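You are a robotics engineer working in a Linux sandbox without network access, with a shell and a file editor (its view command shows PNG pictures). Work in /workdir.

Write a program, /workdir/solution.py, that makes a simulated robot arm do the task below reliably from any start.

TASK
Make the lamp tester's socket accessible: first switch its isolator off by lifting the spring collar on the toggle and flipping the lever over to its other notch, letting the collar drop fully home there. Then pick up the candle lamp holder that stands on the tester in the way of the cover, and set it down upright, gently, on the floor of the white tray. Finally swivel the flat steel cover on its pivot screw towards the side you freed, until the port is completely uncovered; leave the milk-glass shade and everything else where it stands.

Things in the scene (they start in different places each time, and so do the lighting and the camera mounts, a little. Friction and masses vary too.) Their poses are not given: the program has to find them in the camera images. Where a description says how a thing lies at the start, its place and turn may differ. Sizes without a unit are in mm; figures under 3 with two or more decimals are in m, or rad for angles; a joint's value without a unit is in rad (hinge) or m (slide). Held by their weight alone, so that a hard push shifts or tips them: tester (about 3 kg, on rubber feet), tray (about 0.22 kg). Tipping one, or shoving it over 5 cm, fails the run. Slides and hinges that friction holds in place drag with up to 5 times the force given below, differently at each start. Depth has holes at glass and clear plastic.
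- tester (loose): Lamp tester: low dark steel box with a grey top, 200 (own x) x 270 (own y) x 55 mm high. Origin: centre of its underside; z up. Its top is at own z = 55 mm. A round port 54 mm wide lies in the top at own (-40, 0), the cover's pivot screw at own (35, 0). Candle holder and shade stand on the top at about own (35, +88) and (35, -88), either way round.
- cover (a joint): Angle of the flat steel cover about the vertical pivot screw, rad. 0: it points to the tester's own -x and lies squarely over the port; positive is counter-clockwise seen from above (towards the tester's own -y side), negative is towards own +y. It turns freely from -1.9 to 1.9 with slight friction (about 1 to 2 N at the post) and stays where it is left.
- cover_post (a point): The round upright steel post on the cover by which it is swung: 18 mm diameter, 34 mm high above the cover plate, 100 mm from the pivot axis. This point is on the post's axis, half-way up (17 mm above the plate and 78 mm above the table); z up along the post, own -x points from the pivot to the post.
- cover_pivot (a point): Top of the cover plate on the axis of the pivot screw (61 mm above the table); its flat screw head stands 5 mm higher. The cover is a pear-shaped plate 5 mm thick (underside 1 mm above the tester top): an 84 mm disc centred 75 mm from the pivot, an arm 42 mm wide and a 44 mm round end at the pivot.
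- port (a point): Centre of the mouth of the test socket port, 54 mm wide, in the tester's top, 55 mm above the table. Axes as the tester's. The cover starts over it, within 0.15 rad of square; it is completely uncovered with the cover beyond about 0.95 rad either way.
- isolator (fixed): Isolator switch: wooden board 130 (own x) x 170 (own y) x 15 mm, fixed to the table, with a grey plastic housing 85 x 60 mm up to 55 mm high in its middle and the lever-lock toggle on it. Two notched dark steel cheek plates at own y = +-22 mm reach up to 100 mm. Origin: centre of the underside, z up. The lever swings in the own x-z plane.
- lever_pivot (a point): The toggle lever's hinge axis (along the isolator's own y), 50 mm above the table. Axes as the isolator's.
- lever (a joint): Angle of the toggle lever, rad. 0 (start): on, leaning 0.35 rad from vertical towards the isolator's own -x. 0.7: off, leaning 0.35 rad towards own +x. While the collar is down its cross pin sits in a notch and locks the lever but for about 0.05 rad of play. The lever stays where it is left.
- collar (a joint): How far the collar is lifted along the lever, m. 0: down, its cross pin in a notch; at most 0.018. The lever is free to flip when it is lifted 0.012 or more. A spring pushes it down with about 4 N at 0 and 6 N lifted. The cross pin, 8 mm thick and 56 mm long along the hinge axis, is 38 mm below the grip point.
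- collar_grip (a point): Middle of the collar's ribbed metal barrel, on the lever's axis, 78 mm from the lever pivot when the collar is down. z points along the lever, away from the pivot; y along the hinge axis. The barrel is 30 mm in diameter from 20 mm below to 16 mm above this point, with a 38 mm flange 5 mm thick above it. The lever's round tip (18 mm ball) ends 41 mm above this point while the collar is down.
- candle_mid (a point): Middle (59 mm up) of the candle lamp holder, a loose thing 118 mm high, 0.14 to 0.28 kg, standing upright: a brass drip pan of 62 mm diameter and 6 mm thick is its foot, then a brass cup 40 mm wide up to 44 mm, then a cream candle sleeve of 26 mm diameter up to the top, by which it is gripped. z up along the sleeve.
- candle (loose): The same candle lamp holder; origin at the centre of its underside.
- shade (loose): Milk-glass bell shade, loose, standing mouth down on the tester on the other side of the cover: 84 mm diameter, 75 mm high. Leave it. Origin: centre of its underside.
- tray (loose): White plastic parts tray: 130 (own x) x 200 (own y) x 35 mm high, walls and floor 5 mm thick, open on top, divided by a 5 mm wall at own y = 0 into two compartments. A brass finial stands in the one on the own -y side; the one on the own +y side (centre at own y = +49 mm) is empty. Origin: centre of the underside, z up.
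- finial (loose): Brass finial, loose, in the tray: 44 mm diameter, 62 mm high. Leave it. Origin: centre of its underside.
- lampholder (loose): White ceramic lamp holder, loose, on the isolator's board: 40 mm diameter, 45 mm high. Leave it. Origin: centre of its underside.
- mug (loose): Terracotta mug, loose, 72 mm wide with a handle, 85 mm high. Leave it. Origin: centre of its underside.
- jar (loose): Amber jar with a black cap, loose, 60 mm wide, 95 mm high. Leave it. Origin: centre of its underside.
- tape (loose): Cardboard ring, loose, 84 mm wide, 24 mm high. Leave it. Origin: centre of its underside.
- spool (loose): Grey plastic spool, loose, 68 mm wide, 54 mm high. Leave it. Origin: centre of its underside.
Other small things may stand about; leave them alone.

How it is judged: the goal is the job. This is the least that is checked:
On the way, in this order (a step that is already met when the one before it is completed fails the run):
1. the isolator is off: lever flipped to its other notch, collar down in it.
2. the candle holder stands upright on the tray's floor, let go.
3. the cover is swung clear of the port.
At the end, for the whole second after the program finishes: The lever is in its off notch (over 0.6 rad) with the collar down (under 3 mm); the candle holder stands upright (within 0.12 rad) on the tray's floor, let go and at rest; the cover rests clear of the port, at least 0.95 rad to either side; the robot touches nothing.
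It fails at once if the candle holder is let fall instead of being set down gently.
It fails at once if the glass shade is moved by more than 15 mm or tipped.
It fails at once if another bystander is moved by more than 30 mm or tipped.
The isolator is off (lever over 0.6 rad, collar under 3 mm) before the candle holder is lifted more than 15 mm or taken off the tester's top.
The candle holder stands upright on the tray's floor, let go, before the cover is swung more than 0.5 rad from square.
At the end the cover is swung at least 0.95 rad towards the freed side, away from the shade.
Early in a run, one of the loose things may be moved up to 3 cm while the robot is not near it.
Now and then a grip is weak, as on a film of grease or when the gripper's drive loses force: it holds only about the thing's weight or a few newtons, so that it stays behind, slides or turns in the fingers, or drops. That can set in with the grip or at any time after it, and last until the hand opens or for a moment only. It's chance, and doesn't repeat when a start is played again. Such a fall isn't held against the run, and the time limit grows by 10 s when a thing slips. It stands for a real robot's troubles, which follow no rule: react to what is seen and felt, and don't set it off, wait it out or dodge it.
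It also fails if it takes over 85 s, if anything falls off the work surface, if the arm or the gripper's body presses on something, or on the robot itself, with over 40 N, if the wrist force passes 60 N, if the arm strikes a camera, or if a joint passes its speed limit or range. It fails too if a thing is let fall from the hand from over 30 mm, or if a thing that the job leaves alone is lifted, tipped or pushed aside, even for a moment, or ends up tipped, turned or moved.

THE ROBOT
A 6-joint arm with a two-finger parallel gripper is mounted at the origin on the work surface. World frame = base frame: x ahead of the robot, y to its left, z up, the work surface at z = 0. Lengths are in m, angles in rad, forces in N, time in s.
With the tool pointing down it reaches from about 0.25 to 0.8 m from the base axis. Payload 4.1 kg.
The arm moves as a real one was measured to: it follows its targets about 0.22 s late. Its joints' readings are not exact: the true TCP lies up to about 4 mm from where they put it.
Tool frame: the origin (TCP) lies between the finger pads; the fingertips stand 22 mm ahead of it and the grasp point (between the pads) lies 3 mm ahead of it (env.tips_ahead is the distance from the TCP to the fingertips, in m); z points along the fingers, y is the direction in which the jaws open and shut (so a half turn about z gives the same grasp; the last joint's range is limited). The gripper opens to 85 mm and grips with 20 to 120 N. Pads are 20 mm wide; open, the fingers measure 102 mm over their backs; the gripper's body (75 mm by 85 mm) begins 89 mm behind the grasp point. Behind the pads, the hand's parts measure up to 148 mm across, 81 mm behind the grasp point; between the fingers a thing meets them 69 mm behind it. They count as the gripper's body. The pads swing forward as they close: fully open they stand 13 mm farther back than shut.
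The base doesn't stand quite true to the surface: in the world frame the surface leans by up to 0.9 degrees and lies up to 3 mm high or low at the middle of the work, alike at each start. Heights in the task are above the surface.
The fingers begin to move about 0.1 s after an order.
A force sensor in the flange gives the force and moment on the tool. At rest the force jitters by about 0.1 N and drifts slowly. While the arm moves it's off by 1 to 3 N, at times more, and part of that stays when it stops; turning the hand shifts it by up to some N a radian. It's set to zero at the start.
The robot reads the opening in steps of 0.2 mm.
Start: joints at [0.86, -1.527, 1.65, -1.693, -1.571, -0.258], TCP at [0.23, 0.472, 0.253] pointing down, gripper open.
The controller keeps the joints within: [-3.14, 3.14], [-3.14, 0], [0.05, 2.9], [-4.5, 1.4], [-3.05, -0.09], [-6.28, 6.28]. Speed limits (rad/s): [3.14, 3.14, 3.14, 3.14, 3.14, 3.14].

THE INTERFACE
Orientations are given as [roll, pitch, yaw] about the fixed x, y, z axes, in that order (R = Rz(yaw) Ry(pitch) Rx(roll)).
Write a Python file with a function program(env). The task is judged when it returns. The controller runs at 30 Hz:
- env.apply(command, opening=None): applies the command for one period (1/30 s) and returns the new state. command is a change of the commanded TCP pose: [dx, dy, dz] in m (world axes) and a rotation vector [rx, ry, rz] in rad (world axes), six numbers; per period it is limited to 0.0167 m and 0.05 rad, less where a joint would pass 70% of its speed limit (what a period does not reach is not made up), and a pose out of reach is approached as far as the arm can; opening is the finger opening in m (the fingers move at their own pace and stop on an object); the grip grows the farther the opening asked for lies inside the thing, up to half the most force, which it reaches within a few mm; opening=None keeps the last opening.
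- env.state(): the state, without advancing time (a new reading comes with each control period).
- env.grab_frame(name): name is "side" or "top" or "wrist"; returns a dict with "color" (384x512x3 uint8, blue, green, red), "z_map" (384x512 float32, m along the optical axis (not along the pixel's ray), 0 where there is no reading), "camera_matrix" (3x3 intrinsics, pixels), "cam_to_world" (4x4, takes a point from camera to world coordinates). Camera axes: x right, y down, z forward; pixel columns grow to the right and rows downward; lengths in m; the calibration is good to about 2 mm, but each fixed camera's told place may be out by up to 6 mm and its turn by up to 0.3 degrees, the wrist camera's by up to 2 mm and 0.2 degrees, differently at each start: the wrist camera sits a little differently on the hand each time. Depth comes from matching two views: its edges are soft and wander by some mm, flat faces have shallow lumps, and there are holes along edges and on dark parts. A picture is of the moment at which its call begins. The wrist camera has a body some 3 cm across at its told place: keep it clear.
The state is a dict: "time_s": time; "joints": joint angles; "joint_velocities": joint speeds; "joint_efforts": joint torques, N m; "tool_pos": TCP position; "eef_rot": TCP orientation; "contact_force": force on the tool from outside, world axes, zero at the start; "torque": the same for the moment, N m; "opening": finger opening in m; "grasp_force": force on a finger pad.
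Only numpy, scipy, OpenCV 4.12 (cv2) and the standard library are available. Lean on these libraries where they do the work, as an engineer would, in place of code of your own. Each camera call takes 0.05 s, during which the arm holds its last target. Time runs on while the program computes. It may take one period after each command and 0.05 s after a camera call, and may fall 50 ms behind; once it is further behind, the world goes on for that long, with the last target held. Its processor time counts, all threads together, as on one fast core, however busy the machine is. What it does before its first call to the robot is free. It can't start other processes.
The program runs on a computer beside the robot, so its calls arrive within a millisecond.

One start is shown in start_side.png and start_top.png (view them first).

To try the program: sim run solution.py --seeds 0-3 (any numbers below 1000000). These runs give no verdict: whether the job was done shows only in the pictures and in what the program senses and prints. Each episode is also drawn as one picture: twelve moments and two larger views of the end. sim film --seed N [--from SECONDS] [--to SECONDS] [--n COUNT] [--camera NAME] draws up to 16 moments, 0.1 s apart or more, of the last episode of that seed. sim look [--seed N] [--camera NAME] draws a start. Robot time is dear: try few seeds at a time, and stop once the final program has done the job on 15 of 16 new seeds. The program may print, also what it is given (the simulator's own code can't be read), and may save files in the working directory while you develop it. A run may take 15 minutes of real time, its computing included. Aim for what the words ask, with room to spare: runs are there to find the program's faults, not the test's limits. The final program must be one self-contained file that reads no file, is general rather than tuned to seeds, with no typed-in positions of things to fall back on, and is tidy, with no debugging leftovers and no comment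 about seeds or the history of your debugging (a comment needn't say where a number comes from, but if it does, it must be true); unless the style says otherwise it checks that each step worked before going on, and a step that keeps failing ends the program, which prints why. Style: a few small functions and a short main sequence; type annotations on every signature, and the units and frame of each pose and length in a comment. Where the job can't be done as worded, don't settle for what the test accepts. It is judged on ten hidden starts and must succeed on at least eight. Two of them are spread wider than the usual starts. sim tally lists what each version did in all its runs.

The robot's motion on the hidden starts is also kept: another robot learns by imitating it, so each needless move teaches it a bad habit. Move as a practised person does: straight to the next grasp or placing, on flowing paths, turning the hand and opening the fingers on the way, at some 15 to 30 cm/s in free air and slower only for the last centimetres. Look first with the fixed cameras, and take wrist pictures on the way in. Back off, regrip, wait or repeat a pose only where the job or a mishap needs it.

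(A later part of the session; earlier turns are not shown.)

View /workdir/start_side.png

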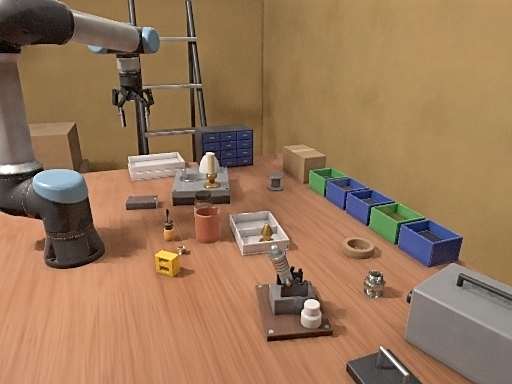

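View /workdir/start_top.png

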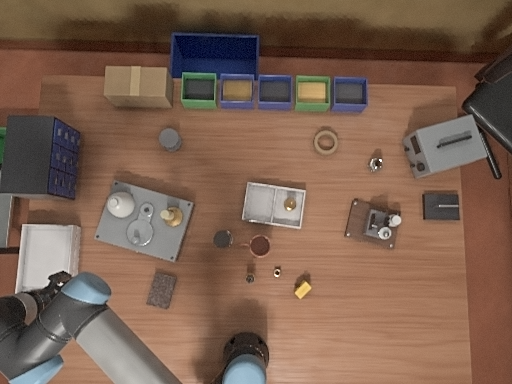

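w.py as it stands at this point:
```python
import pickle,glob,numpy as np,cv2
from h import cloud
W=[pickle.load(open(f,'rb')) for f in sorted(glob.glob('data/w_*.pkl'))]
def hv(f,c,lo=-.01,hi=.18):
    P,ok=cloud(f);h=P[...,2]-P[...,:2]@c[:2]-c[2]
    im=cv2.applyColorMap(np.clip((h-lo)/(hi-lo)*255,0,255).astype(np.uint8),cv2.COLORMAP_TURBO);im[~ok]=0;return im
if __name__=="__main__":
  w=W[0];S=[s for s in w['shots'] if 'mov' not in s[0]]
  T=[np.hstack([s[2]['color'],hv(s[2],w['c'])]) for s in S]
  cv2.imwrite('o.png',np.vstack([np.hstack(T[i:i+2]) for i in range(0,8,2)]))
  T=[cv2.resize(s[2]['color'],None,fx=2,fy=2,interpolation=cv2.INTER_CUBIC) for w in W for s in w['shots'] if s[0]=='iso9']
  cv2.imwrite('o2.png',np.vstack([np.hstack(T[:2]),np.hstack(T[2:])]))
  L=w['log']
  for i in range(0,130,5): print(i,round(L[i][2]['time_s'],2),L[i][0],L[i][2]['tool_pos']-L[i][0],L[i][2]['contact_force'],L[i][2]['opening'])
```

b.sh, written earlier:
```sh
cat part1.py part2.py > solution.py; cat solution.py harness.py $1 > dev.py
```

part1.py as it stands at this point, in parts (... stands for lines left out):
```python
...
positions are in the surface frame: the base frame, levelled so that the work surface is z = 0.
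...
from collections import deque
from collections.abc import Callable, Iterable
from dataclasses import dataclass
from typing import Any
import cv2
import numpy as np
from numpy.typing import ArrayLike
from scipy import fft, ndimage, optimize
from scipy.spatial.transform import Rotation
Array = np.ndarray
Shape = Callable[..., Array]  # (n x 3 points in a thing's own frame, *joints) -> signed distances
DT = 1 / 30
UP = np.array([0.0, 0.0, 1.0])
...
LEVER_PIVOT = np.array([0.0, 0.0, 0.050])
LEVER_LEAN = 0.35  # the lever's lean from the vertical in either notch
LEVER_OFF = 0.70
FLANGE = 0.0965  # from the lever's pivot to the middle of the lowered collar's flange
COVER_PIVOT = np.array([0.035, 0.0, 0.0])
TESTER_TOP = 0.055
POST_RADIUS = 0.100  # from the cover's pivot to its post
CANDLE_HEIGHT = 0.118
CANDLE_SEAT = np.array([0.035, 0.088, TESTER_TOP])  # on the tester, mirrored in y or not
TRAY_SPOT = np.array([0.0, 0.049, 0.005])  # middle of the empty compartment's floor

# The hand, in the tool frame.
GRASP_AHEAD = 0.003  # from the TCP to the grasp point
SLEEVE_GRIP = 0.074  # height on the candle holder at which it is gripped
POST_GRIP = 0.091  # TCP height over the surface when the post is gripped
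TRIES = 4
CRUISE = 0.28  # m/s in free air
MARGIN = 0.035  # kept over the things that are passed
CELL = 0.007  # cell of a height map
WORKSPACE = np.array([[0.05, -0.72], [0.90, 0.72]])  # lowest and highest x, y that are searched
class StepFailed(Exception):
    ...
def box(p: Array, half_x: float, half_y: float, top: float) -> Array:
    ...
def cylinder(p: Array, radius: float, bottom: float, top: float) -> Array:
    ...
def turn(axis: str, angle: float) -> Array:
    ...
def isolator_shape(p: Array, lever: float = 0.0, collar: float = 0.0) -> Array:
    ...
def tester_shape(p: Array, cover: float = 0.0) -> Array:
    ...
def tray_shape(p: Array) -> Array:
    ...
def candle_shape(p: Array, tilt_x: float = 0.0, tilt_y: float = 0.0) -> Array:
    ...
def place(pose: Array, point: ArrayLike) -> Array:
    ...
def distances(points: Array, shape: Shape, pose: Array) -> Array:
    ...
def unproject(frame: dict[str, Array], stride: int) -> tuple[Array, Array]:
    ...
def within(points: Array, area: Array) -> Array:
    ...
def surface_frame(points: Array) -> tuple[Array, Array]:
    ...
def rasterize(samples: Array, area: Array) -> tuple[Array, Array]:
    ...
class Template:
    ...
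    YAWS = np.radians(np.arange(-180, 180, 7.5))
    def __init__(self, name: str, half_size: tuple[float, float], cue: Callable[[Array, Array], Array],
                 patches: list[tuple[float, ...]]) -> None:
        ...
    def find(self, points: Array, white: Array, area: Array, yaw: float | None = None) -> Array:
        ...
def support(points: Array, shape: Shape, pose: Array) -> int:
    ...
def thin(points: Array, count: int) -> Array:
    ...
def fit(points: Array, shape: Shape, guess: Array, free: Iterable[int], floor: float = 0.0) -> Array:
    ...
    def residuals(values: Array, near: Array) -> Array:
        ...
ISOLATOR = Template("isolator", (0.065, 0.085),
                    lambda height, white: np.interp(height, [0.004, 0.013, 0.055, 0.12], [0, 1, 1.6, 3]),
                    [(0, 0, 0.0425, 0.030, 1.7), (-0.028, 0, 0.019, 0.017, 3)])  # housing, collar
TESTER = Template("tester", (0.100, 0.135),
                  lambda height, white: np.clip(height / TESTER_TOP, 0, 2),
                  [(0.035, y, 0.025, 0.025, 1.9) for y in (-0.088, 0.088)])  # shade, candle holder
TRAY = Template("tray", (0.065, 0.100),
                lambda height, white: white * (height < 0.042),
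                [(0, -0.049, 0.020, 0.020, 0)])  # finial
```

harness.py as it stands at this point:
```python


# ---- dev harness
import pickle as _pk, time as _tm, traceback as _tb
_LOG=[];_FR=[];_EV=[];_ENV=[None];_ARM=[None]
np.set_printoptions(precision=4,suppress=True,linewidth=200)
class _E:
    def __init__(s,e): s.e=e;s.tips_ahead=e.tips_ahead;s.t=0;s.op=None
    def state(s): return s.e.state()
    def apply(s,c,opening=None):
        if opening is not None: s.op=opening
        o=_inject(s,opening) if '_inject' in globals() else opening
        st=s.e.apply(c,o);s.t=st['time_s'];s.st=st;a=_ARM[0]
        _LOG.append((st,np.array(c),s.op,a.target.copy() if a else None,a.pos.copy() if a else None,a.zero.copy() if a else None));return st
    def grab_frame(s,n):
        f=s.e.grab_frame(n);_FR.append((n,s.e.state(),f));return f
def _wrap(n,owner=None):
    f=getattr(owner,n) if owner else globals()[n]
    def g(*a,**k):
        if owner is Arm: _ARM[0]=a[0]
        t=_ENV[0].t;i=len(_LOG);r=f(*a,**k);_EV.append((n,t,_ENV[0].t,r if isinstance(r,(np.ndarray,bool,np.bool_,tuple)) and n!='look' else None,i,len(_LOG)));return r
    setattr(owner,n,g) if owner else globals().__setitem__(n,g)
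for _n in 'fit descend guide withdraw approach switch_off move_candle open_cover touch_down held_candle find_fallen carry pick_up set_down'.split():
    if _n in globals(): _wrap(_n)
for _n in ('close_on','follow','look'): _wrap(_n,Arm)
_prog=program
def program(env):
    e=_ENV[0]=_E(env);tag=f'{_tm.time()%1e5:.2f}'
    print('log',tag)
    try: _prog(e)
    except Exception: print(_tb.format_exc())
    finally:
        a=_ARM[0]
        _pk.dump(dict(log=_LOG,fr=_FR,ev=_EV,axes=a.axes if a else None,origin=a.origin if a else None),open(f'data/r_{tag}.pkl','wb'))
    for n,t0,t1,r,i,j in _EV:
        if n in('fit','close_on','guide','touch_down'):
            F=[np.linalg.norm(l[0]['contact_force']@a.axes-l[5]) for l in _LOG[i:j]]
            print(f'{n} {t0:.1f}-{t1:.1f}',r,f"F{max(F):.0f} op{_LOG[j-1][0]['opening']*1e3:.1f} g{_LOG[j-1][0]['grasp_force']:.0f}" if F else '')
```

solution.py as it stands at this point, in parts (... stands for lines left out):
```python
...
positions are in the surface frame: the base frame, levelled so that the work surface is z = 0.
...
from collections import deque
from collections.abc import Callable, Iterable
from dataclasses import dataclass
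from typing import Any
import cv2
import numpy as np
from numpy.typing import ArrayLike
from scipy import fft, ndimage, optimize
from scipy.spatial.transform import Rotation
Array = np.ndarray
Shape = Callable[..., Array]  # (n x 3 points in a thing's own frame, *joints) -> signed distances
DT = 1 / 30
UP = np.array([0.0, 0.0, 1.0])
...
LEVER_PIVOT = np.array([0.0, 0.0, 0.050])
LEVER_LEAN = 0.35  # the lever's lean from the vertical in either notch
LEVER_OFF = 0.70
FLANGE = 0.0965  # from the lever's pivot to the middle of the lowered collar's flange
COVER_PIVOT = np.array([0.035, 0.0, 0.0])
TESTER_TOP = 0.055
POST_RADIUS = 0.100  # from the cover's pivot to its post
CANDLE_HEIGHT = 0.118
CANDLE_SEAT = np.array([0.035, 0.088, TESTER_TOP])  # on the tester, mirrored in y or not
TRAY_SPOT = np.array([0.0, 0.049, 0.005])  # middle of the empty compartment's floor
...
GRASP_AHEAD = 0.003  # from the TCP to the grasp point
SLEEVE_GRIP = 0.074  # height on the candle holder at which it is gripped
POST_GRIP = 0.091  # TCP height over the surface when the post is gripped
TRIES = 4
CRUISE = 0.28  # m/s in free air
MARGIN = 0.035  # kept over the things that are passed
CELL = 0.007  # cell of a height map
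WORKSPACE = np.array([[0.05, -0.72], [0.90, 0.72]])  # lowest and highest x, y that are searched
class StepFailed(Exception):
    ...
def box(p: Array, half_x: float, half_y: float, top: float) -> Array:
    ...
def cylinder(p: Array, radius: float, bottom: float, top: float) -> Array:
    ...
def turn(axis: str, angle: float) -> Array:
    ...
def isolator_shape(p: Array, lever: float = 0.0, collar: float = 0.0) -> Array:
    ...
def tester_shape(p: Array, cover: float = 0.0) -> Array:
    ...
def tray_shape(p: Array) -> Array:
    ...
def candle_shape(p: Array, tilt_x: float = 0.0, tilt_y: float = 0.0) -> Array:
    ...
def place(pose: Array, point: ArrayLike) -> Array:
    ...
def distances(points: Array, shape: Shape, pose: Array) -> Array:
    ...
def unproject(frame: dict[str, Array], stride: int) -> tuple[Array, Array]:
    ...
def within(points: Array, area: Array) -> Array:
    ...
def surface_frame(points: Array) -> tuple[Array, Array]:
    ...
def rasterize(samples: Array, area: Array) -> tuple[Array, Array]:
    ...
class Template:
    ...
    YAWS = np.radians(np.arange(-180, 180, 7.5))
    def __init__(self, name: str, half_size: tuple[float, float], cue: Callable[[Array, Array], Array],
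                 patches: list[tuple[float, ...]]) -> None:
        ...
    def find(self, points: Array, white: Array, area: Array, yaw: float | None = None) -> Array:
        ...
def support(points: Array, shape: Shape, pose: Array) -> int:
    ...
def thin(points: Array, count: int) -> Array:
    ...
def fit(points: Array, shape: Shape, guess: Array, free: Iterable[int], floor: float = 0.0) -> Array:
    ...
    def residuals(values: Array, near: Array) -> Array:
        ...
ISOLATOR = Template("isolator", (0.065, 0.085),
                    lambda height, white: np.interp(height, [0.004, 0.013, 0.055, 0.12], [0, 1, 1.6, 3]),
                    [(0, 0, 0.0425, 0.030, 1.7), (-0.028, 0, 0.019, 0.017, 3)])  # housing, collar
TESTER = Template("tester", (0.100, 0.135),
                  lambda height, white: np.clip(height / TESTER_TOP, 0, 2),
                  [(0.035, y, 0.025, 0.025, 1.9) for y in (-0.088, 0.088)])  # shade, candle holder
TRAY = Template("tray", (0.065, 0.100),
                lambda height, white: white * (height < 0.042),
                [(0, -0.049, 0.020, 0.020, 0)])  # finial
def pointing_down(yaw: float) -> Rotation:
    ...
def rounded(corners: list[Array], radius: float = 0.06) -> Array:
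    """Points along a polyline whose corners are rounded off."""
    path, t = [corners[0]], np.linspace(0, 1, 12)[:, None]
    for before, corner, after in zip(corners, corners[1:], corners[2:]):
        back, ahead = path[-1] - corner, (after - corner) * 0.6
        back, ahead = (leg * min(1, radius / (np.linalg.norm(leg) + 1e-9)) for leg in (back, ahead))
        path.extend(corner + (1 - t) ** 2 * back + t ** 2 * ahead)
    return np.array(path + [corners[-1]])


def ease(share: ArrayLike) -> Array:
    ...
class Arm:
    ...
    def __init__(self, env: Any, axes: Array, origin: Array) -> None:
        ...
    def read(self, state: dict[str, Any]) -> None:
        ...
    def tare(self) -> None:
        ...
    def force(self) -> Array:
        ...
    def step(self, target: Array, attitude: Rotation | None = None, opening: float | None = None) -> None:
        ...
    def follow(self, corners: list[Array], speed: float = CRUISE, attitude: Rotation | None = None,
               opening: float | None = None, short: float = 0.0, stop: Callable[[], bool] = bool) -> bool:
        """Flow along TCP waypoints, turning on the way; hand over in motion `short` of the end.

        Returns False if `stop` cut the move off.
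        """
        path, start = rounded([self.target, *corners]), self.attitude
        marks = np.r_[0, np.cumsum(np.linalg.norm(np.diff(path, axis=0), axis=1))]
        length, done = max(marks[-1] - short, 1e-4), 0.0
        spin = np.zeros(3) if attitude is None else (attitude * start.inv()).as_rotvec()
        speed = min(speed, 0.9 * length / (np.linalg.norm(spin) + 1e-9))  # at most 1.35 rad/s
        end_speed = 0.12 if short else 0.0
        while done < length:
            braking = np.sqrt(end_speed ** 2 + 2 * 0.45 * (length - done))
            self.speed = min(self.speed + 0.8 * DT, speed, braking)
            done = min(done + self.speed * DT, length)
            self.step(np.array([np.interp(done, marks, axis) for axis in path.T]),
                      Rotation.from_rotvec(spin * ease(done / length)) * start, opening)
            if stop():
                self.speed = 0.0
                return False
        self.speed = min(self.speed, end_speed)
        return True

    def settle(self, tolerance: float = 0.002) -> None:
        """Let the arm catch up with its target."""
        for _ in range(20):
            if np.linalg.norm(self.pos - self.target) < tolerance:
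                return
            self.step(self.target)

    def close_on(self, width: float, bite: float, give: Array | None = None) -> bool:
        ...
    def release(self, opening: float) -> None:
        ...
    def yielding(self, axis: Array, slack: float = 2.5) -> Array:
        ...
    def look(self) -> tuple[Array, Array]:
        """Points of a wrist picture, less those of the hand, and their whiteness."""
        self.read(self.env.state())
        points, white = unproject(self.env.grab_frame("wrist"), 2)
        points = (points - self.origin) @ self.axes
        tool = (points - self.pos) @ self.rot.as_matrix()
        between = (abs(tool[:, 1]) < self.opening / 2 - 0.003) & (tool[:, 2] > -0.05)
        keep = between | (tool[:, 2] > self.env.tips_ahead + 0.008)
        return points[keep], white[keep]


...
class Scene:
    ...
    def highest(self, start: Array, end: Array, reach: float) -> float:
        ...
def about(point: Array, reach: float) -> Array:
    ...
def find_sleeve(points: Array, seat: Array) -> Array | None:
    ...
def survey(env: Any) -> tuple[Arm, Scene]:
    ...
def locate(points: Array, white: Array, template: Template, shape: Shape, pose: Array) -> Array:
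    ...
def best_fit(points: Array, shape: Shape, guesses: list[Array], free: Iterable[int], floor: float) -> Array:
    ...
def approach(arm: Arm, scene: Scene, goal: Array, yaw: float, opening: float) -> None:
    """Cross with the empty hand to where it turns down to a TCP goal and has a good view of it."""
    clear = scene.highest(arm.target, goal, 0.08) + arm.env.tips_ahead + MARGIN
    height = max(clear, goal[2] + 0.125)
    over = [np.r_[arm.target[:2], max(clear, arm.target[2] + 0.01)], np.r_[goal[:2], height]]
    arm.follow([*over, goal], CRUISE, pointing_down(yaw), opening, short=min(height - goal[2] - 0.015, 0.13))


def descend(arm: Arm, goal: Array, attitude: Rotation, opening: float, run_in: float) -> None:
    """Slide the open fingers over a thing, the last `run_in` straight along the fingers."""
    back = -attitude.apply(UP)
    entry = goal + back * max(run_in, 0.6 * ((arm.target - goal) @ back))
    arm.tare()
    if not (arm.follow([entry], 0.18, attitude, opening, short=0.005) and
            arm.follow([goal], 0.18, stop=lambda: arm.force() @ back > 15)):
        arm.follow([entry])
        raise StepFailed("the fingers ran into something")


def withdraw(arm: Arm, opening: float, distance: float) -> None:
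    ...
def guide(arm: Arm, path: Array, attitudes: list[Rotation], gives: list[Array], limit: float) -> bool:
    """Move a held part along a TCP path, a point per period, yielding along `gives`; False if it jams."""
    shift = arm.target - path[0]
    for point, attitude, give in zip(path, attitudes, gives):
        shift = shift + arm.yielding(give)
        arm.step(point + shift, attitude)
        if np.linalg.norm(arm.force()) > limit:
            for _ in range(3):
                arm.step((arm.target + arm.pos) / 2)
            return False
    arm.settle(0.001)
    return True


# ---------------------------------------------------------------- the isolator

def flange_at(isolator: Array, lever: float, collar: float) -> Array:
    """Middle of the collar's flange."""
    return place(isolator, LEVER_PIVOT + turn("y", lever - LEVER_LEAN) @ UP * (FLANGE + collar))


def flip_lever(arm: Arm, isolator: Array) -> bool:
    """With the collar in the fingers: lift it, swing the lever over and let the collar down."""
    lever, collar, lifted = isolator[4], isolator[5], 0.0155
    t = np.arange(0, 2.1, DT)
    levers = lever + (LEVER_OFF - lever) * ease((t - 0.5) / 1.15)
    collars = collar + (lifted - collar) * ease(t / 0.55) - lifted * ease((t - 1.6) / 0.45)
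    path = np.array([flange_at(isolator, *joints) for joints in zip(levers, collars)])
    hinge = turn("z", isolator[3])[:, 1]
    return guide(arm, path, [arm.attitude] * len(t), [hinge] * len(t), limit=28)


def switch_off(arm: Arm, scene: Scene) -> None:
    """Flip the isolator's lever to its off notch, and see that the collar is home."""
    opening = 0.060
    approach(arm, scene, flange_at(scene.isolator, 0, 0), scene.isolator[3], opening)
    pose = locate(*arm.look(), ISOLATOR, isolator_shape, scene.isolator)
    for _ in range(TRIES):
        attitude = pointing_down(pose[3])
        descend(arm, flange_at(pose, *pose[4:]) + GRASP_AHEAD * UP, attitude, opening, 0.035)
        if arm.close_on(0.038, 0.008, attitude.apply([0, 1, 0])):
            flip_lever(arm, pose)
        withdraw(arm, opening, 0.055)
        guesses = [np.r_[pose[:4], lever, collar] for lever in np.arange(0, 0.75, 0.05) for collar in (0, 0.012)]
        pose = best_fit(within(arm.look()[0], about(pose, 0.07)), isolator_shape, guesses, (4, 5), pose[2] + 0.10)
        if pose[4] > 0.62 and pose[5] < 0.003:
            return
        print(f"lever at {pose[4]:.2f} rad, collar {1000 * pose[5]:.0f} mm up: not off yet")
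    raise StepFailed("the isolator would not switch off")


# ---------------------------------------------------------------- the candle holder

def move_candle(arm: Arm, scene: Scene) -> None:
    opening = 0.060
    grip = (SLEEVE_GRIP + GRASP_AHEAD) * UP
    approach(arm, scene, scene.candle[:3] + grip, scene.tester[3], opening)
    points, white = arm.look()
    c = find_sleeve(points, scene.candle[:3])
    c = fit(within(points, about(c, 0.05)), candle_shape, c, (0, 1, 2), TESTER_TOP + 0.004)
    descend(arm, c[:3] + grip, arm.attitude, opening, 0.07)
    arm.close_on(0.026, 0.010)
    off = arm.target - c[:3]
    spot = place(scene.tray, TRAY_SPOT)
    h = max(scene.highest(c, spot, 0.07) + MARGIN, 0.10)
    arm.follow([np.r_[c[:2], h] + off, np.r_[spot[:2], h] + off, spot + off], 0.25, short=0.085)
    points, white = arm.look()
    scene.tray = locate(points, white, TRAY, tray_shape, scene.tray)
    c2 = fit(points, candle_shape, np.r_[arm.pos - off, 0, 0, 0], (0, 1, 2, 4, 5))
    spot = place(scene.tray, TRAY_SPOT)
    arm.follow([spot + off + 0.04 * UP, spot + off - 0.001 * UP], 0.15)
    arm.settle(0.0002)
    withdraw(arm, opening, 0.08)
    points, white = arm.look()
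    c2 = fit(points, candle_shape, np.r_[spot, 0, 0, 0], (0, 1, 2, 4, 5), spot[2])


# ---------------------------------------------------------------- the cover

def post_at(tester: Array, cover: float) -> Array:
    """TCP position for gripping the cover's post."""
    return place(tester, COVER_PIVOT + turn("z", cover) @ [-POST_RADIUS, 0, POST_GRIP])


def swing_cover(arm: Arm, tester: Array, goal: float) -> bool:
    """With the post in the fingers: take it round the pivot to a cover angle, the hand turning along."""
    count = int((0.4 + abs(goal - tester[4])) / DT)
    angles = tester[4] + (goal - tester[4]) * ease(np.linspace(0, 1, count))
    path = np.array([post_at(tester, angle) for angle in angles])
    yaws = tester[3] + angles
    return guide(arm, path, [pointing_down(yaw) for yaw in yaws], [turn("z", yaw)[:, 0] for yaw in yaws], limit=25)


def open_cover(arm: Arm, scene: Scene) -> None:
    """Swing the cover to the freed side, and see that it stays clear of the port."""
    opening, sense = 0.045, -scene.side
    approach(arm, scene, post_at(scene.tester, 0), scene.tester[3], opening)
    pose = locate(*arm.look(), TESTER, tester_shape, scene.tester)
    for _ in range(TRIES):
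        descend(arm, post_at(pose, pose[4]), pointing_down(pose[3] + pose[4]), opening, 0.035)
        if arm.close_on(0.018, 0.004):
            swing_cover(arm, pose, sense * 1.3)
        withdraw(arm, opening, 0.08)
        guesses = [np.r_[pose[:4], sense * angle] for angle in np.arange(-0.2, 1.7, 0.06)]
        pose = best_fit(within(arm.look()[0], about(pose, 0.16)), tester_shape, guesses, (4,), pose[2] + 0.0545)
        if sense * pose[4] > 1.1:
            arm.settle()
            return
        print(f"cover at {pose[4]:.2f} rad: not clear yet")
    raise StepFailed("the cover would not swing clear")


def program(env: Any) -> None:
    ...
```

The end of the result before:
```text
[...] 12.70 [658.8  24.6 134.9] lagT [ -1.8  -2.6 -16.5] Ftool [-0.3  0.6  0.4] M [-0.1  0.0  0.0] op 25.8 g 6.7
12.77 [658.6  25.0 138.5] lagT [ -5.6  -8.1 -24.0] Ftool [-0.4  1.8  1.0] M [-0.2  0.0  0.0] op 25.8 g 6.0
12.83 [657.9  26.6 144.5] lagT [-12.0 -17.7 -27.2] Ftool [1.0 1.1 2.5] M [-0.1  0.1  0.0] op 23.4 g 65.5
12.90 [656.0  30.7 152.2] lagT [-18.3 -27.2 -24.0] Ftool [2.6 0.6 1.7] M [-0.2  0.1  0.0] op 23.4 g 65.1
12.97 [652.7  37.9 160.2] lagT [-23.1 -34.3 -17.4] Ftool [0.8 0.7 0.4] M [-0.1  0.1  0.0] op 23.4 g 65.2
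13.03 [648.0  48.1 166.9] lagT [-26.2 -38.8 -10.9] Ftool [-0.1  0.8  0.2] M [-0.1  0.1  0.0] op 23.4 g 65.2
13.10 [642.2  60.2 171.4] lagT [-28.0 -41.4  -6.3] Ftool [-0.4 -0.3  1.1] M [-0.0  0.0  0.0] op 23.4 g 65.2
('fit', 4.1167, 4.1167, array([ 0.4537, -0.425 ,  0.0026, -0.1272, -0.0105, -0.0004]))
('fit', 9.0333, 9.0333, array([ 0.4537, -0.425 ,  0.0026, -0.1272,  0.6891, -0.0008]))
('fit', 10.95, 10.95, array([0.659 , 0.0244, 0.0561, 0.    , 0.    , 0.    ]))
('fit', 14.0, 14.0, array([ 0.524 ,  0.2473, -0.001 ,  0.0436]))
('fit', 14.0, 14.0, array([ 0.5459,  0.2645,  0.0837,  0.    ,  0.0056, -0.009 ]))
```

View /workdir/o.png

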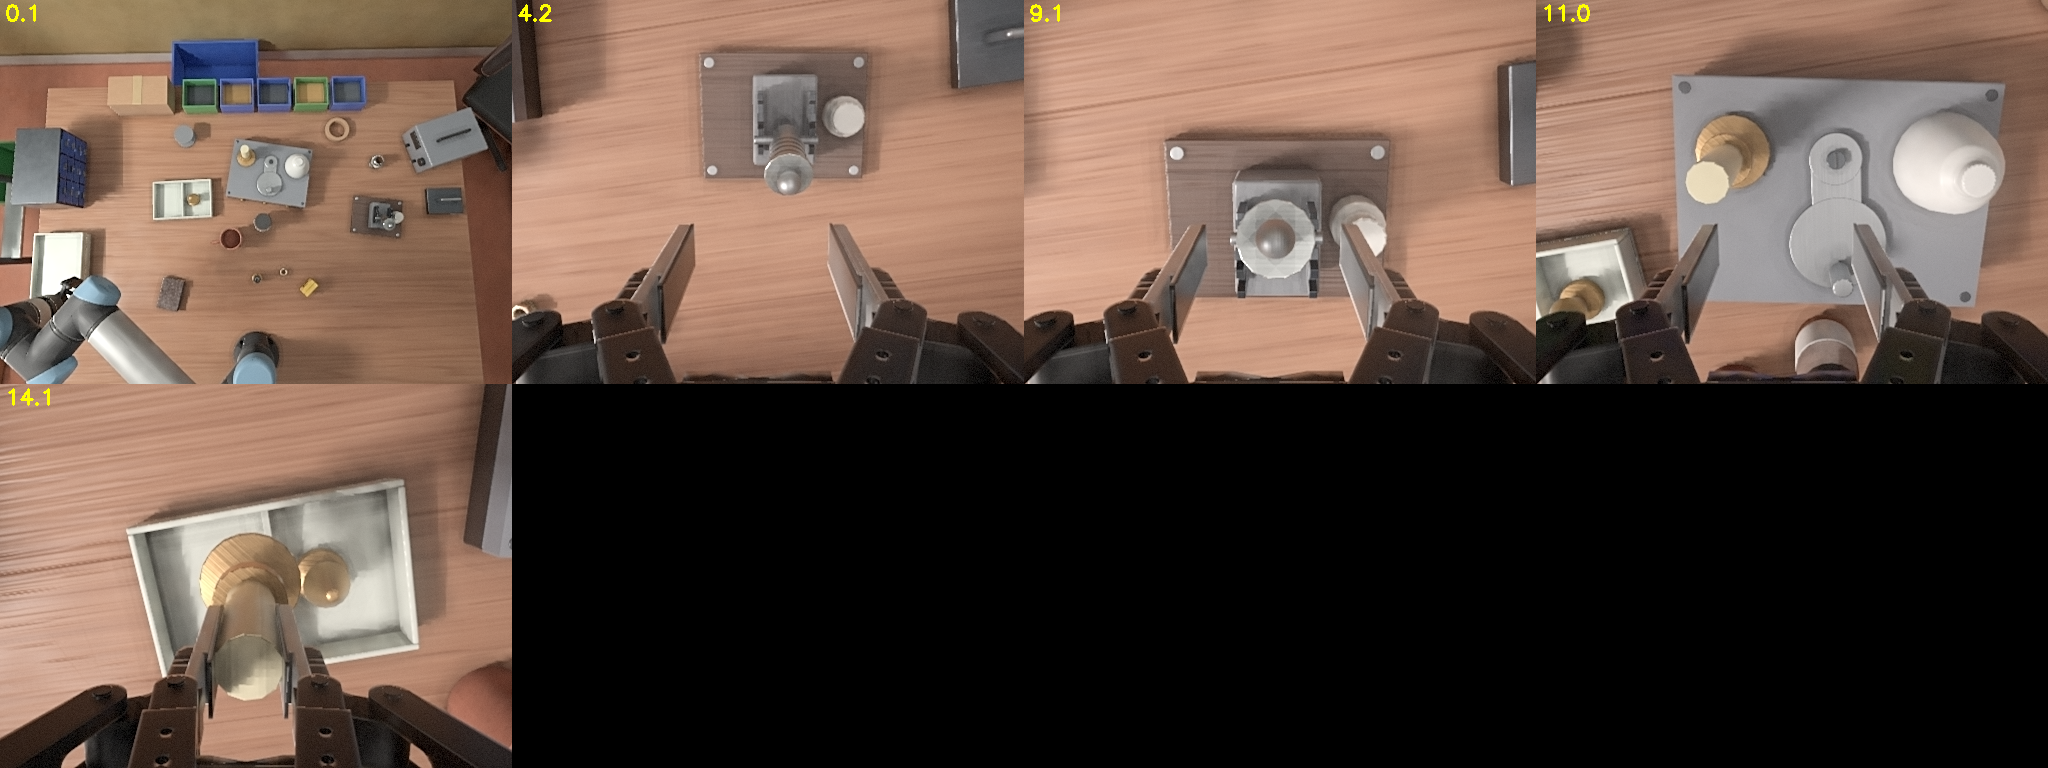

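```bash
cd /workdir; cat > t3.py <<'E'
import os;os.environ['OPENBLAS_NUM_THREADS']='1'
from solution import *
from w import W
np.set_printoptions(precision=1,suppress=True,floatmode='fixed')
for w in W:
    P,wh=unproject(w['top'],1);R,o=surface_frame(P);P=(P-o)@R
    c=np.r_[TESTER.find(P,wh,WORKSPACE),0];print()
    for n,s,f in w['shots']:
        if n[:3] not in('tes','pos'): continue
        P,wh=unproject(f,2);Q=(P-s['tool_pos'])@Rotation.from_euler('xyz',s['eef_rot']).as_matrix();k=Q[:,2]>.035;P=(P[k]-o)@R;wh=wh[k]
        p=locate(P,wh,TESTER,tester_shape,c)
        q=(P-place(p,COVER_PIVOT))@turn('z',p[3]+p[4]);N=P[(abs(q[:,1])<.05)&(q[:,0]>-.125)&(q[:,0]<.03)]
        p2=fit(N,tester_shape,p,(0,1,2,4),p[2]+.0538)
        top=N[(N[:,2]>p[2]+.089)&(N[:,2]<.11)]
        print(n.ljust(10),*[x[:2]*1e3 for x in(place(p,COVER_PIVOT),post_at(p,p[4]),place(p2,COVER_PIVOT),post_at(p2,p2[4]),top.mean(0))])
E
python3 t3.py 2>&1 | grep -v -i warn
```

```text

tes30_mov  [ 425.7 -386.3] [ 350.5 -320.3] [ 424.1 -386.2] [ 350.0 -319.0] [ 351.8 -320.0]
tes30      [ 424.8 -386.6] [ 350.5 -319.6] [ 424.0 -385.6] [ 349.7 -318.8] [ 351.1 -321.1]
tesL_mov   [ 424.3 -386.9] [ 350.1 -320.0] [ 424.6 -386.2] [ 349.9 -319.7] [ 351.4 -321.6]
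tesL       [ 425.8 -386.0] [ 350.2 -320.5] [ 424.3 -387.8] [ 350.4 -320.4] [ 369.8 -331.5]
tesR_mov   [ 423.8 -385.6] [ 348.7 -319.5] [ 422.6 -385.6] [ 348.0 -319.1] [ 352.4 -320.7]
tesR       [ 420.9 -388.3] [ 348.8 -319.0] [ 422.6 -386.3] [ 348.5 -319.1] [ 353.7 -324.6]
post_mov   [ 425.0 -387.4] [ 352.2 -318.9] [ 423.7 -386.0] [ 349.6 -318.9] [ 355.9 -322.5]
post       [ 424.7 -384.7] [ 349.0 -319.3] [ 424.4 -385.5] [ 349.8 -318.9] [ 349.7 -319.2]

tes30_mov  [667.8 -84.8] [576.5 -44.1] [668.0 -84.1] [576.2 -44.4] [578.1 -43.6]
tes30      [667.9 -85.6] [577.1 -43.7] [667.9 -84.5] [576.3 -44.3] [577.7 -45.0]
tesL_mov   [667.8 -85.5] [576.8 -44.0] [668.2 -85.3] [577.0 -44.4] [578.9 -45.3]
tesL       [668.7 -83.9] [576.4 -45.5] [668.3 -85.4] [576.9 -45.0] [581.6 -47.2]
tesR_mov   [666.9 -85.3] [575.6 -44.5] [666.5 -84.8] [574.9 -44.7] [579.7 -45.6]
tesR       [666.3 -85.9] [575.0 -45.0] [666.2 -84.9] [574.5 -45.0] [595.7 -62.1]
post_mov   [668.0 -84.1] [576.6 -43.7] [667.3 -84.6] [576.0 -43.8] [580.1 -46.4]
post       [667.2 -83.2] [575.4 -43.5] [667.4 -83.2] [575.6 -43.5] [576.5 -45.2]

tes30_mov  [642.6 -59.3] [542.9 -51.7] [642.2 -59.4] [542.5 -51.8] [543.4 -52.8]
tes30      [643.8 -60.5] [544.2 -51.7] [642.8 -59.4] [543.1 -51.7] [544.7 -51.4]
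tesL_mov   [643.6 -59.4] [543.9 -52.3] [642.5 -59.6] [542.8 -52.8] [546.8 -58.2]
tesL       [644.1 -58.2] [544.2 -53.0] [643.6 -60.0] [543.9 -53.2] [568.7 -39.6]
tesR_mov   [642.3 -60.8] [542.5 -53.2] [642.3 -59.8] [542.5 -53.2] [544.8 -53.5]
tesR       [641.5 -60.4] [541.8 -52.6] [641.1 -60.3] [541.4 -52.5] [548.6 -52.7]
post_mov   [643.3 -59.1] [543.6 -51.3] [641.6 -59.4] [541.9 -52.0] [544.2 -53.9]
post       [642.0 -57.8] [542.2 -51.5] [642.9 -58.9] [543.2 -51.4] [544.2 -50.4]

tes30_mov  [601.8 306.2] [502.1 314.2] [600.8 305.8] [501.2 314.8] [503.2 313.9]
tes30      [602.0 305.3] [502.5 314.9] [601.3 305.7] [501.7 314.7] [504.0 314.4]
tesL_mov   [602.3 307.0] [502.6 314.0] [601.1 305.7] [501.5 314.2] [511.5 316.6]
tesL       [602.6 305.9] [502.9 313.4] [602.5 305.4] [502.9 313.4] [509.4 314.7]
tesR_mov   [601.3 304.8] [501.7 314.2] [601.2 305.7] [501.5 314.3] [508.8 316.2]
tesR       [601.0 304.8] [501.4 313.9] [600.8 305.8] [501.2 314.2] [507.6 312.9]
post_mov   [602.1 305.4] [502.6 315.2] [601.1 306.3] [501.5 315.2] [516.2 318.0]
post       [599.8 308.0] [500.1 315.5] [601.3 306.5] [501.7 315.7] [502.3 314.5]
```

```bash
cd /workdir; python3 - <<'E'
s=open('part2.py').read()
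def cut(a,b,new=''):
    global s
    i=s.index(a);j=s.index(b,i) if b else len(s);s=s[:i]+new+s[j:]
def rep(a,b):
    global s
    assert s.count(a)==1,a
    s=s.replace(a,b)
rep('''                self.speed = 0.0
                return False''','''                return False''')
rep("for before, corner, after in zip(corners, corners[1:], corners[2:]):","for corner, after in zip(corners[1:], corners[2:]):")
cut('    def settle','    def look','''    def halt(self) -> None:
        """Stop where the arm is now, giving up the lead of the target."""
        self.speed = 0.0
        for _ in range(3):
            lead = self.pos - self.target
            self.step(self.target + lead * min(1, 0.016 / (np.linalg.norm(lead) + 1e-9)), self.rot)

    def settle(self, tolerance: float = 0.002) -> None:
        """Let the arm catch up with its target."""
        self.speed = 0.0
        for _ in range(20):
            if np.linalg.norm(self.pos - self.target) < tolerance:
                return
            self.step(self.target)

    def yielding(self, slack: ArrayLike) -> Array:
        """One period's move that gives way to forces beyond `slack` (per tool axis)."""
        push = self.rot.inv().apply(self.force())
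        return self.rot.apply(np.clip((push - np.clip(push, -np.array(slack), slack)) * 0.00025, -0.01, 0.01)) * DT

    def close_on(self, width: float, bite: float) -> bool:
        """Grip a thing, asking for `bite` less than its width; True if it is felt between the pads."""
        self.settle(0.006)
        openings = []
        for i in range(45):
            self.step(self.target + self.yielding([3, 3, 3]) * (self.grip > 1), opening=width - bite)
            openings.append(self.opening)
            if self.opening > width + 0.006:
                self.tare()
            if i > 6 and abs(openings[-3] - self.opening) < 0.0005:
                break
        return self.grip > 1 and abs(self.opening - width) < 0.006

    def release(self, opening: float) -> None:
        """Open the fingers until they are off the thing."""
        held = self.opening
        for _ in range(20):
            self.step(self.target, opening=opening)
            if self.opening > min(held + 0.006, opening - 0.002):
                return

    def view(self, camera: str, stride: int) -> tuple[Array, Array]:
        """Points of a camera's picture and their whiteness."""
        points, white = unproject(self.env.grab_frame(camera), stride)
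        return (points - self.origin) @ self.axes, white

''')
rep('''        points, white = unproject(self.env.grab_frame("wrist"), 2)
        points = (points - self.origin) @ self.axes
''','''        points, white = self.view("wrist", 2)
''')
cut('def descend','# ---------------------------------------------------------------- the isolator','''def descend(arm: Arm, goal: Array, attitude: Rotation, opening: float, run_in: float) -> bool:
    """Slide the open fingers over a thing, the last `run_in` straight along them; False if they bump."""
    back = -attitude.apply(UP)
    entry = goal + back * run_in
    above = goal + back * max(run_in + 0.005, 0.75 * ((arm.target - goal) @ back))
    arm.tare()
    if arm.follow([above, entry, goal], 0.18, attitude, opening, stop=lambda: arm.force() @ back > 12):
        return True
    arm.halt()
    return False


def withdraw(arm: Arm, opening: float, distance: float) -> None:
    """Let go and start backing off along the fingers."""
    arm.release(opening)
    arm.follow([arm.target - arm.attitude.apply(UP) * (distance + 0.01)], short=0.01)


def guide(arm: Arm, path: Array, attitudes: list[Rotation], slack: ArrayLike) -> bool:
    """Take a held part along a TCP path, a point per period, yielding beyond `slack`; False if it jams."""
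    shift = arm.target - path[0]
    for point, attitude in zip(path, attitudes):
        shift = shift + arm.yielding(slack)
        arm.step(point + shift, attitude)
        if np.linalg.norm(arm.force()) > 25:
            arm.halt()
            return False
    arm.settle()
    return True


''')
cut('def flip_lever','def switch_off','''def flip_lever(arm: Arm, isolator: Array) -> bool:
    """With the collar in the fingers: lift it, swing the lever over and let the collar down."""
    lever, collar, lifted = isolator[4], isolator[5], 0.016
    t = np.arange(0, 2.1, DT)
    levers = lever + (LEVER_OFF - lever) * ease((t - 0.5) / 1.1)
    collars = collar + (lifted - collar) * ease(t / 0.5) - lifted * ease((t - 1.62) / 0.45)
    path = np.array([flange_at(isolator, *joints) for joints in zip(levers, collars)])
    return guide(arm, path, [arm.attitude] * len(t), slack=[12, 2.5, 12])


''')
rep('''        attitude = pointing_down(pose[3])
        descend(arm, flange_at(pose, *pose[4:]) + GRASP_AHEAD * UP, attitude, opening, 0.035)
        if arm.close_on(0.038, 0.008, attitude.apply([0, 1, 0])):
''','''        grasp = flange_at(pose, *pose[4:]) + GRASP_AHEAD * UP
        if descend(arm, grasp, pointing_down(pose[3]), opening, 0.04) and arm.close_on(0.038, 0.003):
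''')
cut('def move_candle','# ---------------------------------------------------------------- the cover','''def candle_pose(foot: Array, axis: Array) -> Array:
    """Pose of the candle holder from the middle of its foot and the direction of its sleeve."""
    tilt = np.cross(UP, axis)
    return np.r_[foot, 0, tilt[:2] * np.arccos(np.clip(axis[2], -1, 1)) / (np.linalg.norm(tilt) + 1e-12)]


def sleeve_axis(candle: Array) -> Array:
    """Direction from the candle holder's foot to its top."""
    return Rotation.from_rotvec([*candle[4:], 0]).apply(UP)


def in_hand(arm: Arm, candle: Array) -> Array:
    """A hold: the candle holder's foot and sleeve direction, as two rows, in the tool frame."""
    return arm.rot.inv().apply([candle[:3] - arm.pos, sleeve_axis(candle)])


def held_candle(arm: Arm, points: Array, hold: Array, floor: float) -> Array:
    """Pose of the candle holder, which may have turned and slid in the fingers since `hold`."""
    points = points[(np.linalg.norm(points - arm.pos, axis=1) < 0.15) & (points[:, 2] > floor + 0.004)]
    sample = thin(points, 800)

    def moved(angle: float, slide: float) -> Array:
        foot, axis = (arm.rot * Rotation.from_euler("y", angle)).apply(hold)
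        return candle_pose(arm.pos + foot - slide * axis, axis)

    angle = max(sorted(np.arange(-1.2, 1.21, 0.1), key=abs), key=lambda a: support(sample, candle_shape, moved(a, 0)))
    guesses = [moved(angle, slide) for slide in np.arange(-0.008, 0.06, 0.004)]
    return best_fit(points, candle_shape, guesses, CANDLE_FREE, floor)


def spot_candle(points: Array, scene: Scene, least: int) -> Array | None:
    """Pose of the candle holder, standing or lying, among the points that the first picture did not show."""
    points = within(points, WORKSPACE)
    cells = tuple(((points[:, :2] - WORKSPACE[0]) / CELL).astype(int).T)
    new = (points[:, 2] > ndimage.maximum_filter(scene.heights, 3)[cells] + 0.012) & (points[:, 2] < 0.19)
    new &= np.linalg.norm(points[:, :2], axis=1) > 0.18
    taken = np.zeros(scene.heights.shape, bool)
    taken[cells[0][new], cells[1][new]] = True
    labels = ndimage.label(ndimage.binary_dilation(taken))[0][cells] * new
    best, most = None, least
    for label in np.argsort(-np.bincount(labels, new))[:4]:
        blob = points[new & (labels == label)]
        if len(blob) < least:
            break
        peak = np.median(blob[blob[:, 2] >= np.percentile(blob[:, 2], 95)], axis=0)
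        guesses = [candle_pose(peak - CANDLE_HEIGHT * UP, UP)]
        for heading in np.radians(np.arange(0, 360, 15)):
            axis = turn("z", heading) @ turn("y", LYING_TILT) @ UP
            guesses += [candle_pose(peak - along * axis - below * UP, axis)
                        for along in (0, 0.015, 0.03) for below in (0.018, 0.028)]
        pose = best_fit(blob, candle_shape, guesses, CANDLE_FREE, 0.0)
        count = int((abs(distances(blob, candle_shape, pose)) < 0.006).sum())
        if count > max(most, 0.6 * len(blob)):
            best, most = pose, count
    return best


def find_candle(arm: Arm, scene: Scene, foot: Array) -> Array:
    """Pose of the candle holder that the hand has just left, expected to stand at `foot`."""
    points = arm.look()[0]
    guess = find_sleeve(points, foot)
    if guess is not None:
        near = within(points, about(guess, 0.05))
        pose = fit(near, candle_shape, guess, CANDLE_FREE, foot[2])
        if support(near, candle_shape, pose) > 300:
            return pose
    print("the candle holder has fallen: looking for it")
    arm.follow([np.r_[arm.target[:2], 0.33]], attitude=pointing_down(scene.tester[3]), opening=0.085)
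    arm.settle()
    pose = spot_candle(arm.look()[0], scene, 120)
    if pose is None:
        aside = turn("z", -0.9 * np.sign(arm.target[1])) @ np.r_[arm.target[:2], 0]
        arm.follow([0.35 * aside / np.linalg.norm(aside) + 0.33 * UP])
        arm.settle()
        pose = spot_candle(arm.view("top", 1)[0], scene, 60)
        if pose is None:
            raise StepFailed("the fallen candle holder is not to be seen")
        arm.follow([np.r_[pose[:2], 0.30]])
        arm.settle()
        closer = spot_candle(arm.look()[0], scene, 120)
        pose = pose if closer is None else closer
    return pose


def pick_up(arm: Arm, scene: Scene, candle: Array) -> Array | None:
    """Grip the sleeve and lift; the hold, or None if the candle holder was left or put back."""
    axis, attitude = sleeve_axis(candle), pointing_down(scene.tester[3])
    grasp = candle[:3] + axis * SLEEVE_GRIP
    if axis[2] < 0.8:  # lying: lean towards its top, so that the hand need not go flat to stand it up
        attitude = pointing_down(np.arctan2(axis[1], axis[0])) * Rotation.from_euler("y", -0.7)
        grasp = grasp + 0.012 * axis + 0.008 * UP
    grasp = grasp - attitude.apply(UP) * GRASP_AHEAD
    if np.linalg.norm(arm.target - grasp) > 0.19:
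        arm.follow([grasp - attitude.apply(UP) * 0.16, grasp], attitude=attitude, opening=0.06, short=0.12)
    if not (descend(arm, grasp, attitude, 0.06, 0.07) and arm.close_on(0.026, 0.003)):
        return None
    hold, firm = in_hand(arm, candle), arm.grip
    arm.follow([arm.target + 0.06 * UP], short=0.01)
    ground = candle[2] if axis[2] > 0.8 else candle[2] - 0.03
    lifted = in_hand(arm, held_candle(arm, arm.look()[0], hold, ground))
    if axis[2] < 0.8 or (arm.grip > 0.5 * firm and (hold[0] - lifted[0]) @ hold[1] < 0.006):
        return lifted
    print("the grip is weak: taking a new one")
    arm.settle()
    hold = in_hand(arm, held_candle(arm, arm.look()[0], lifted, ground))
    set_down(arm, hold, np.r_[(arm.pos + arm.rot.apply(hold[0]))[:2], ground])
    return None


def uprighted(arm: Arm, scene: Scene, hold: Array, spot: Array) -> Rotation:
    """Attitude that holds the candle holder upright; a leaning hand is turned to where there is room."""
    attitude = Rotation.align_vectors([UP], [arm.attitude.apply(hold[1])])[0] * arm.attitude
    if attitude.apply(UP)[2] < -0.85:
        return attitude

    def cost(option: Rotation) -> float:
        back = -option.apply(UP) * [1, 1, 0]
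        crowding = scene.highest(spot + 0.12 * back, spot + 0.3 * back, 0.06)
        radial = abs(back @ spot) / np.linalg.norm(spot)
        return 12 * max(crowding - 0.05, 0) + radial + 0.3 * (option * arm.attitude.inv()).magnitude()

    return min((Rotation.from_euler("z", yaw) * attitude for yaw in np.radians(np.arange(0, 360, 20))), key=cost)


def carry(arm: Arm, scene: Scene, hold: Array) -> Array | None:
    """Bring the candle holder over the tray, finding both afresh; the hold, or None if it was lost."""
    arrived = False
    while not arrived:
        spot, firm = place(scene.tray, TRAY_SPOT), arm.grip
        attitude = uprighted(arm, scene, hold, spot)
        goal = spot - attitude.apply(hold[0])
        height = max(scene.highest(arm.target, spot, 0.07) + MARGIN, 0.115) + np.linalg.norm(hold[0])
        corners = [np.r_[arm.target[:2], max(height, arm.target[2])], np.r_[goal[:2], height], goal]
        arrived = arm.follow(corners, 0.25, attitude, short=0.085, stop=lambda: abs(arm.grip - firm) > 0.4 * firm)
        if arm.grip < 0.3:
            return None
        points, white = arm.look()
        hold = in_hand(arm, held_candle(arm, points, hold, 0.036))
    scene.tray = locate(points, white, TRAY, tray_shape, scene.tray)
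    return hold


def set_down(arm: Arm, hold: Array, spot: Array) -> None:
    """Lower the held candle holder, upright, until its foot is felt to stand on a spot."""
    attitude = Rotation.align_vectors([UP], [arm.attitude.apply(hold[1])])[0] * arm.attitude
    if (attitude * arm.attitude.inv()).magnitude() < 0.03:
        attitude = arm.attitude
    goal = spot - attitude.apply(hold[0])
    above = goal + 0.8 * max(arm.target[2] - goal[2], 0) * UP
    arm.tare()

    def touches() -> bool:
        return arm.force()[2] > 4

    if arm.follow([above, goal + 0.002 * UP], 0.13, attitude, stop=lambda: arm.force()[2] > 7):
        arm.tare()
        arm.follow([goal - 0.008 * UP], 0.012, stop=touches)
    arm.halt()


def move_candle(arm: Arm, scene: Scene) -> None:
    """Stand the candle holder in the tray's empty compartment, and see that it stands there."""
    approach(arm, scene, scene.candle[:3] + SLEEVE_GRIP * UP, scene.tester[3], 0.06)
    candle = find_candle(arm, scene, scene.candle[:3])
    for _ in range(TRIES):
        hold, foot = pick_up(arm, scene, candle), candle[:3]
        if hold is not None:
            hold = carry(arm, scene, hold)
            foot = place(scene.tray, TRAY_SPOT)
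        if hold is not None:
            set_down(arm, hold, foot)
        withdraw(arm, 0.06, 0.085)
        candle = find_candle(arm, scene, foot)
        x, y, z = (candle[:3] - place(scene.tray, TRAY_SPOT)) @ turn("z", scene.tray[3])
        if abs(x) < 0.035 and abs(y) < 0.022 and abs(z) < 0.005 and sleeve_axis(candle)[2] > np.cos(0.08):
            scene.heights[tuple(((candle[:2] - WORKSPACE[0]) / CELL).astype(int))] = candle[2] + CANDLE_HEIGHT
            return
    raise StepFailed("the candle holder could not be stood in the tray")


''')
cut('def swing_cover','def open_cover','''def swing_cover(arm: Arm, tester: Array, goal: float) -> bool:
    """With the post in the fingers: take it round the pivot to a cover angle, the hand turning along."""
    count = int((0.4 + 1.1 * abs(goal - tester[4])) / DT)
    angles = tester[4] + (goal - tester[4]) * ease(np.linspace(0, 1, count))
    path = np.array([post_at(tester, angle) for angle in angles])
    return guide(arm, path, [pointing_down(tester[3] + angle) for angle in angles], slack=[5, 20, 5])


''')
rep('''        descend(arm, post_at(pose, pose[4]), pointing_down(pose[3] + pose[4]), opening, 0.035)
        if arm.close_on(0.018, 0.004):
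''','''        attitude = pointing_down(pose[3] + pose[4])
        if descend(arm, post_at(pose, pose[4]), attitude, opening, 0.035) and arm.close_on(0.018, 0.0012):
''')
open('part2.py','w').write(s)
s=open('part1.py').read()
rep("CANDLE_SEAT =","LYING_TILT = 1.73  # of a candle holder that lies on its pan's rim and its top\nCANDLE_FREE = (0, 1, 2, 4, 5)  # the entries of its pose that matter: it is round\nCANDLE_SEAT =")
open('part1.py','w').write(s)
E
sed -i "s/'guide','touch_down'/'guide','set_down'/" harness.py
sh b.sh; sim run dev.py --seeds 0-3
```

```text
seed 0: ran (28.54 s, 0.14 s of it while the program computed)
  peaks (forces smoothed over 0.04 s; joint_speed as a share of its limit): {'wrist_N': 23.89, 'joint_speed': 0.36}
  printed:
    log 16769.12
    cover at 0.50 rad: not clear yet
    done
    fit 2.8-2.8 [ 0.5277 -0.0042 -0.0009  0.0141 -0.0109 -0.0002] 
    close_on 3.7-4.3 True F17 op35.6 g30
    guide 4.3-6.5 True F14 op35.6 g29
    fit 7.1-7.1 [ 0.5277 -0.0042 -0.0009  0.0141  0.6895 -0.001 ] 
    fit 9.0-9.0 [ 0.3654 -0.4445  0.0549  0.     -0.0014 -0.0082] 
    close_on 9.9-10.4 True F5 op24.3 g58
    fit 10.8-10.8 [ 0.3639 -0.444   0.0747  0.      0.0004 -0.0032] 
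    fit 15.2-15.2 [ 0.5204  0.4459  0.1261  0.     -0.0035  0.001 ] 
    fit 15.2-15.2 [ 0.4977  0.4043 -0.0009 -0.3804] 
    set_down 15.2-16.6 None F18 op24.3 g61
    fit 17.3-17.3 [ 0.5172  0.45    0.0039  0.      0.0058 -0.008 ] 
    fit 20.4-20.4 [ 0.3996 -0.3601 -0.0008 -0.7605  0.0451] 
    close_on 21.2-21.8 True F8 op17.0 g12
    guide 21.8-22.7 False F26 op17.0 g12
    fit 23.4-23.4 [ 0.3996 -0.3601 -0.0008 -0.7605  0.5039] 
    close_on 24.1-24.7 True F11 op17.0 g12
    guide 24.7-26.2 True F23 op17.0 g12
    fit 26.9-26.9 [ 0.3996 -0.3601 -0.0008 -0.7605  1.2979] 
seed 1: ran (23.44 s, 0.16 s of it while the program computed)
  peaks (forces smoothed over 0.04 s; joint_speed as a share of its limit): {'wrist_N': 18.26, 'joint_speed': 0.4}
  printed:
    log 16769.48
    done
    fit 4.1-4.1 [ 0.454  -0.4255  0.0027 -0.13   -0.0154 -0.0002] 
    close_on 5.1-5.6 True F17 op35.6 g30
    guide 5.6-7.9 True F11 op35.6 g29
    fit 8.5-8.5 [ 0.454  -0.4255  0.0027 -0.13    0.6828 -0.0009] 
    fit 10.4-10.4 [ 0.6596  0.0242  0.0562  0.     -0.0029 -0.0073] 
    close_on 11.2-11.8 True F5 op24.3 g59
    fit 12.2-12.2 [ 0.6598  0.0259  0.0753  0.      0.0037 -0.0062] 
    fit 13.6-13.6 [0.5404 0.2709 0.1084 0.     0.0006 0.0012] 
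    fit 13.6-13.6 [ 0.5243  0.2473 -0.001   0.0445] 
    set_down 13.6-14.9 None F20 op24.3 g61
    fit 15.7-15.7 [ 0.5228  0.2963  0.0037  0.      0.0032 -0.0061] 
    fit 17.0-17.0 [ 0.6071 -0.0516  0.0005 -0.1602  0.1003] 
    close_on 17.9-18.5 True F9 op17.0 g12
    guide 18.5-21.1 True F13 op17.0 g12
    fit 21.8-21.8 [ 0.6071 -0.0516  0.0005 -0.1602 -1.3297] 
seed 2: stopped at 13.87 s: the force at the wrist passed 60 N (13.87 s, 0.15 s of it while the program computed)
  peaks (forces smoothed over 0.04 s; joint_speed as a share of its limit): {'wrist_N': 65.22, 'joint_speed': 0.21}
  printed:
    log 16768.89
seed 3: ran (27.44 s, 0.11 s of it while the program computed)
  peaks (forces smoothed over 0.04 s; joint_speed as a share of its limit): {'wrist_N': 17.14, 'joint_speed': 0.37}
  printed:
    log 16769.99
    the grip is weak: taking a new one
    done
    fit 3.6-3.6 [ 0.4189 -0.43    0.0004 -0.8205 -0.0125 -0.0005] 
    close_on 4.4-4.9 True F22 op35.6 g30
    guide 4.9-7.2 True F17 op35.6 g29
    fit 7.8-7.8 [ 0.4189 -0.43    0.0004 -0.8205  0.6916 -0.0011] 
    fit 9.8-9.8 [ 0.6962 -0.0062  0.0576  0.      0.0098 -0.0115] 
    close_on 10.6-11.2 True F4 op24.3 g59
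    fit 11.6-11.6 [ 0.696  -0.0067  0.0573  0.      0.0037 -0.0021] 
    fit 12.0-12.0 [ 0.6963 -0.0067  0.0573  0.      0.0067 -0.006 ] 
    set_down 12.0-12.5 None F4 op24.0 g21
    fit 13.3-13.3 [ 0.6965 -0.0059  0.0574  0.      0.007  -0.0054] 
    close_on 14.2-14.8 True F4 op24.3 g59
    fit 15.2-15.2 [ 0.6961 -0.0062  0.0766  0.      0.0022 -0.0014] 
    fit 17.3-17.3 [ 0.5493  0.4052  0.1111  0.      0.0019 -0.0007] 
    fit 17.3-17.3 [0.5366 0.392  0.0037 0.0302] 
    set_down 17.3-18.6 None F17 op24.3 g61
    fit 19.4-19.4 [ 0.5357  0.4413  0.0082  0.      0.0129 -0.0011] 
    fit 21.3-21.3 [ 0.6332 -0.0711  0.0015 -0.2903 -0.1039] 
    close_on 22.2-22.7 True F8 op17.0 g12
    guide 22.7-25.1 True F16 op17.0 g12
    fit 25.8-25.8 [ 0.6332 -0.0711  0.0015 -0.2903 -1.3136] 
seed 0 drawn, picture: /workdir/pics/film_34_0.png
seed 1 drawn, picture: /workdir/pics/film_34_1.png
seed 2 drawn, picture: /workdir/pics/film_34_2.png
seed 3 drawn, picture: /workdir/pics/film_34_3.png
4 run
```

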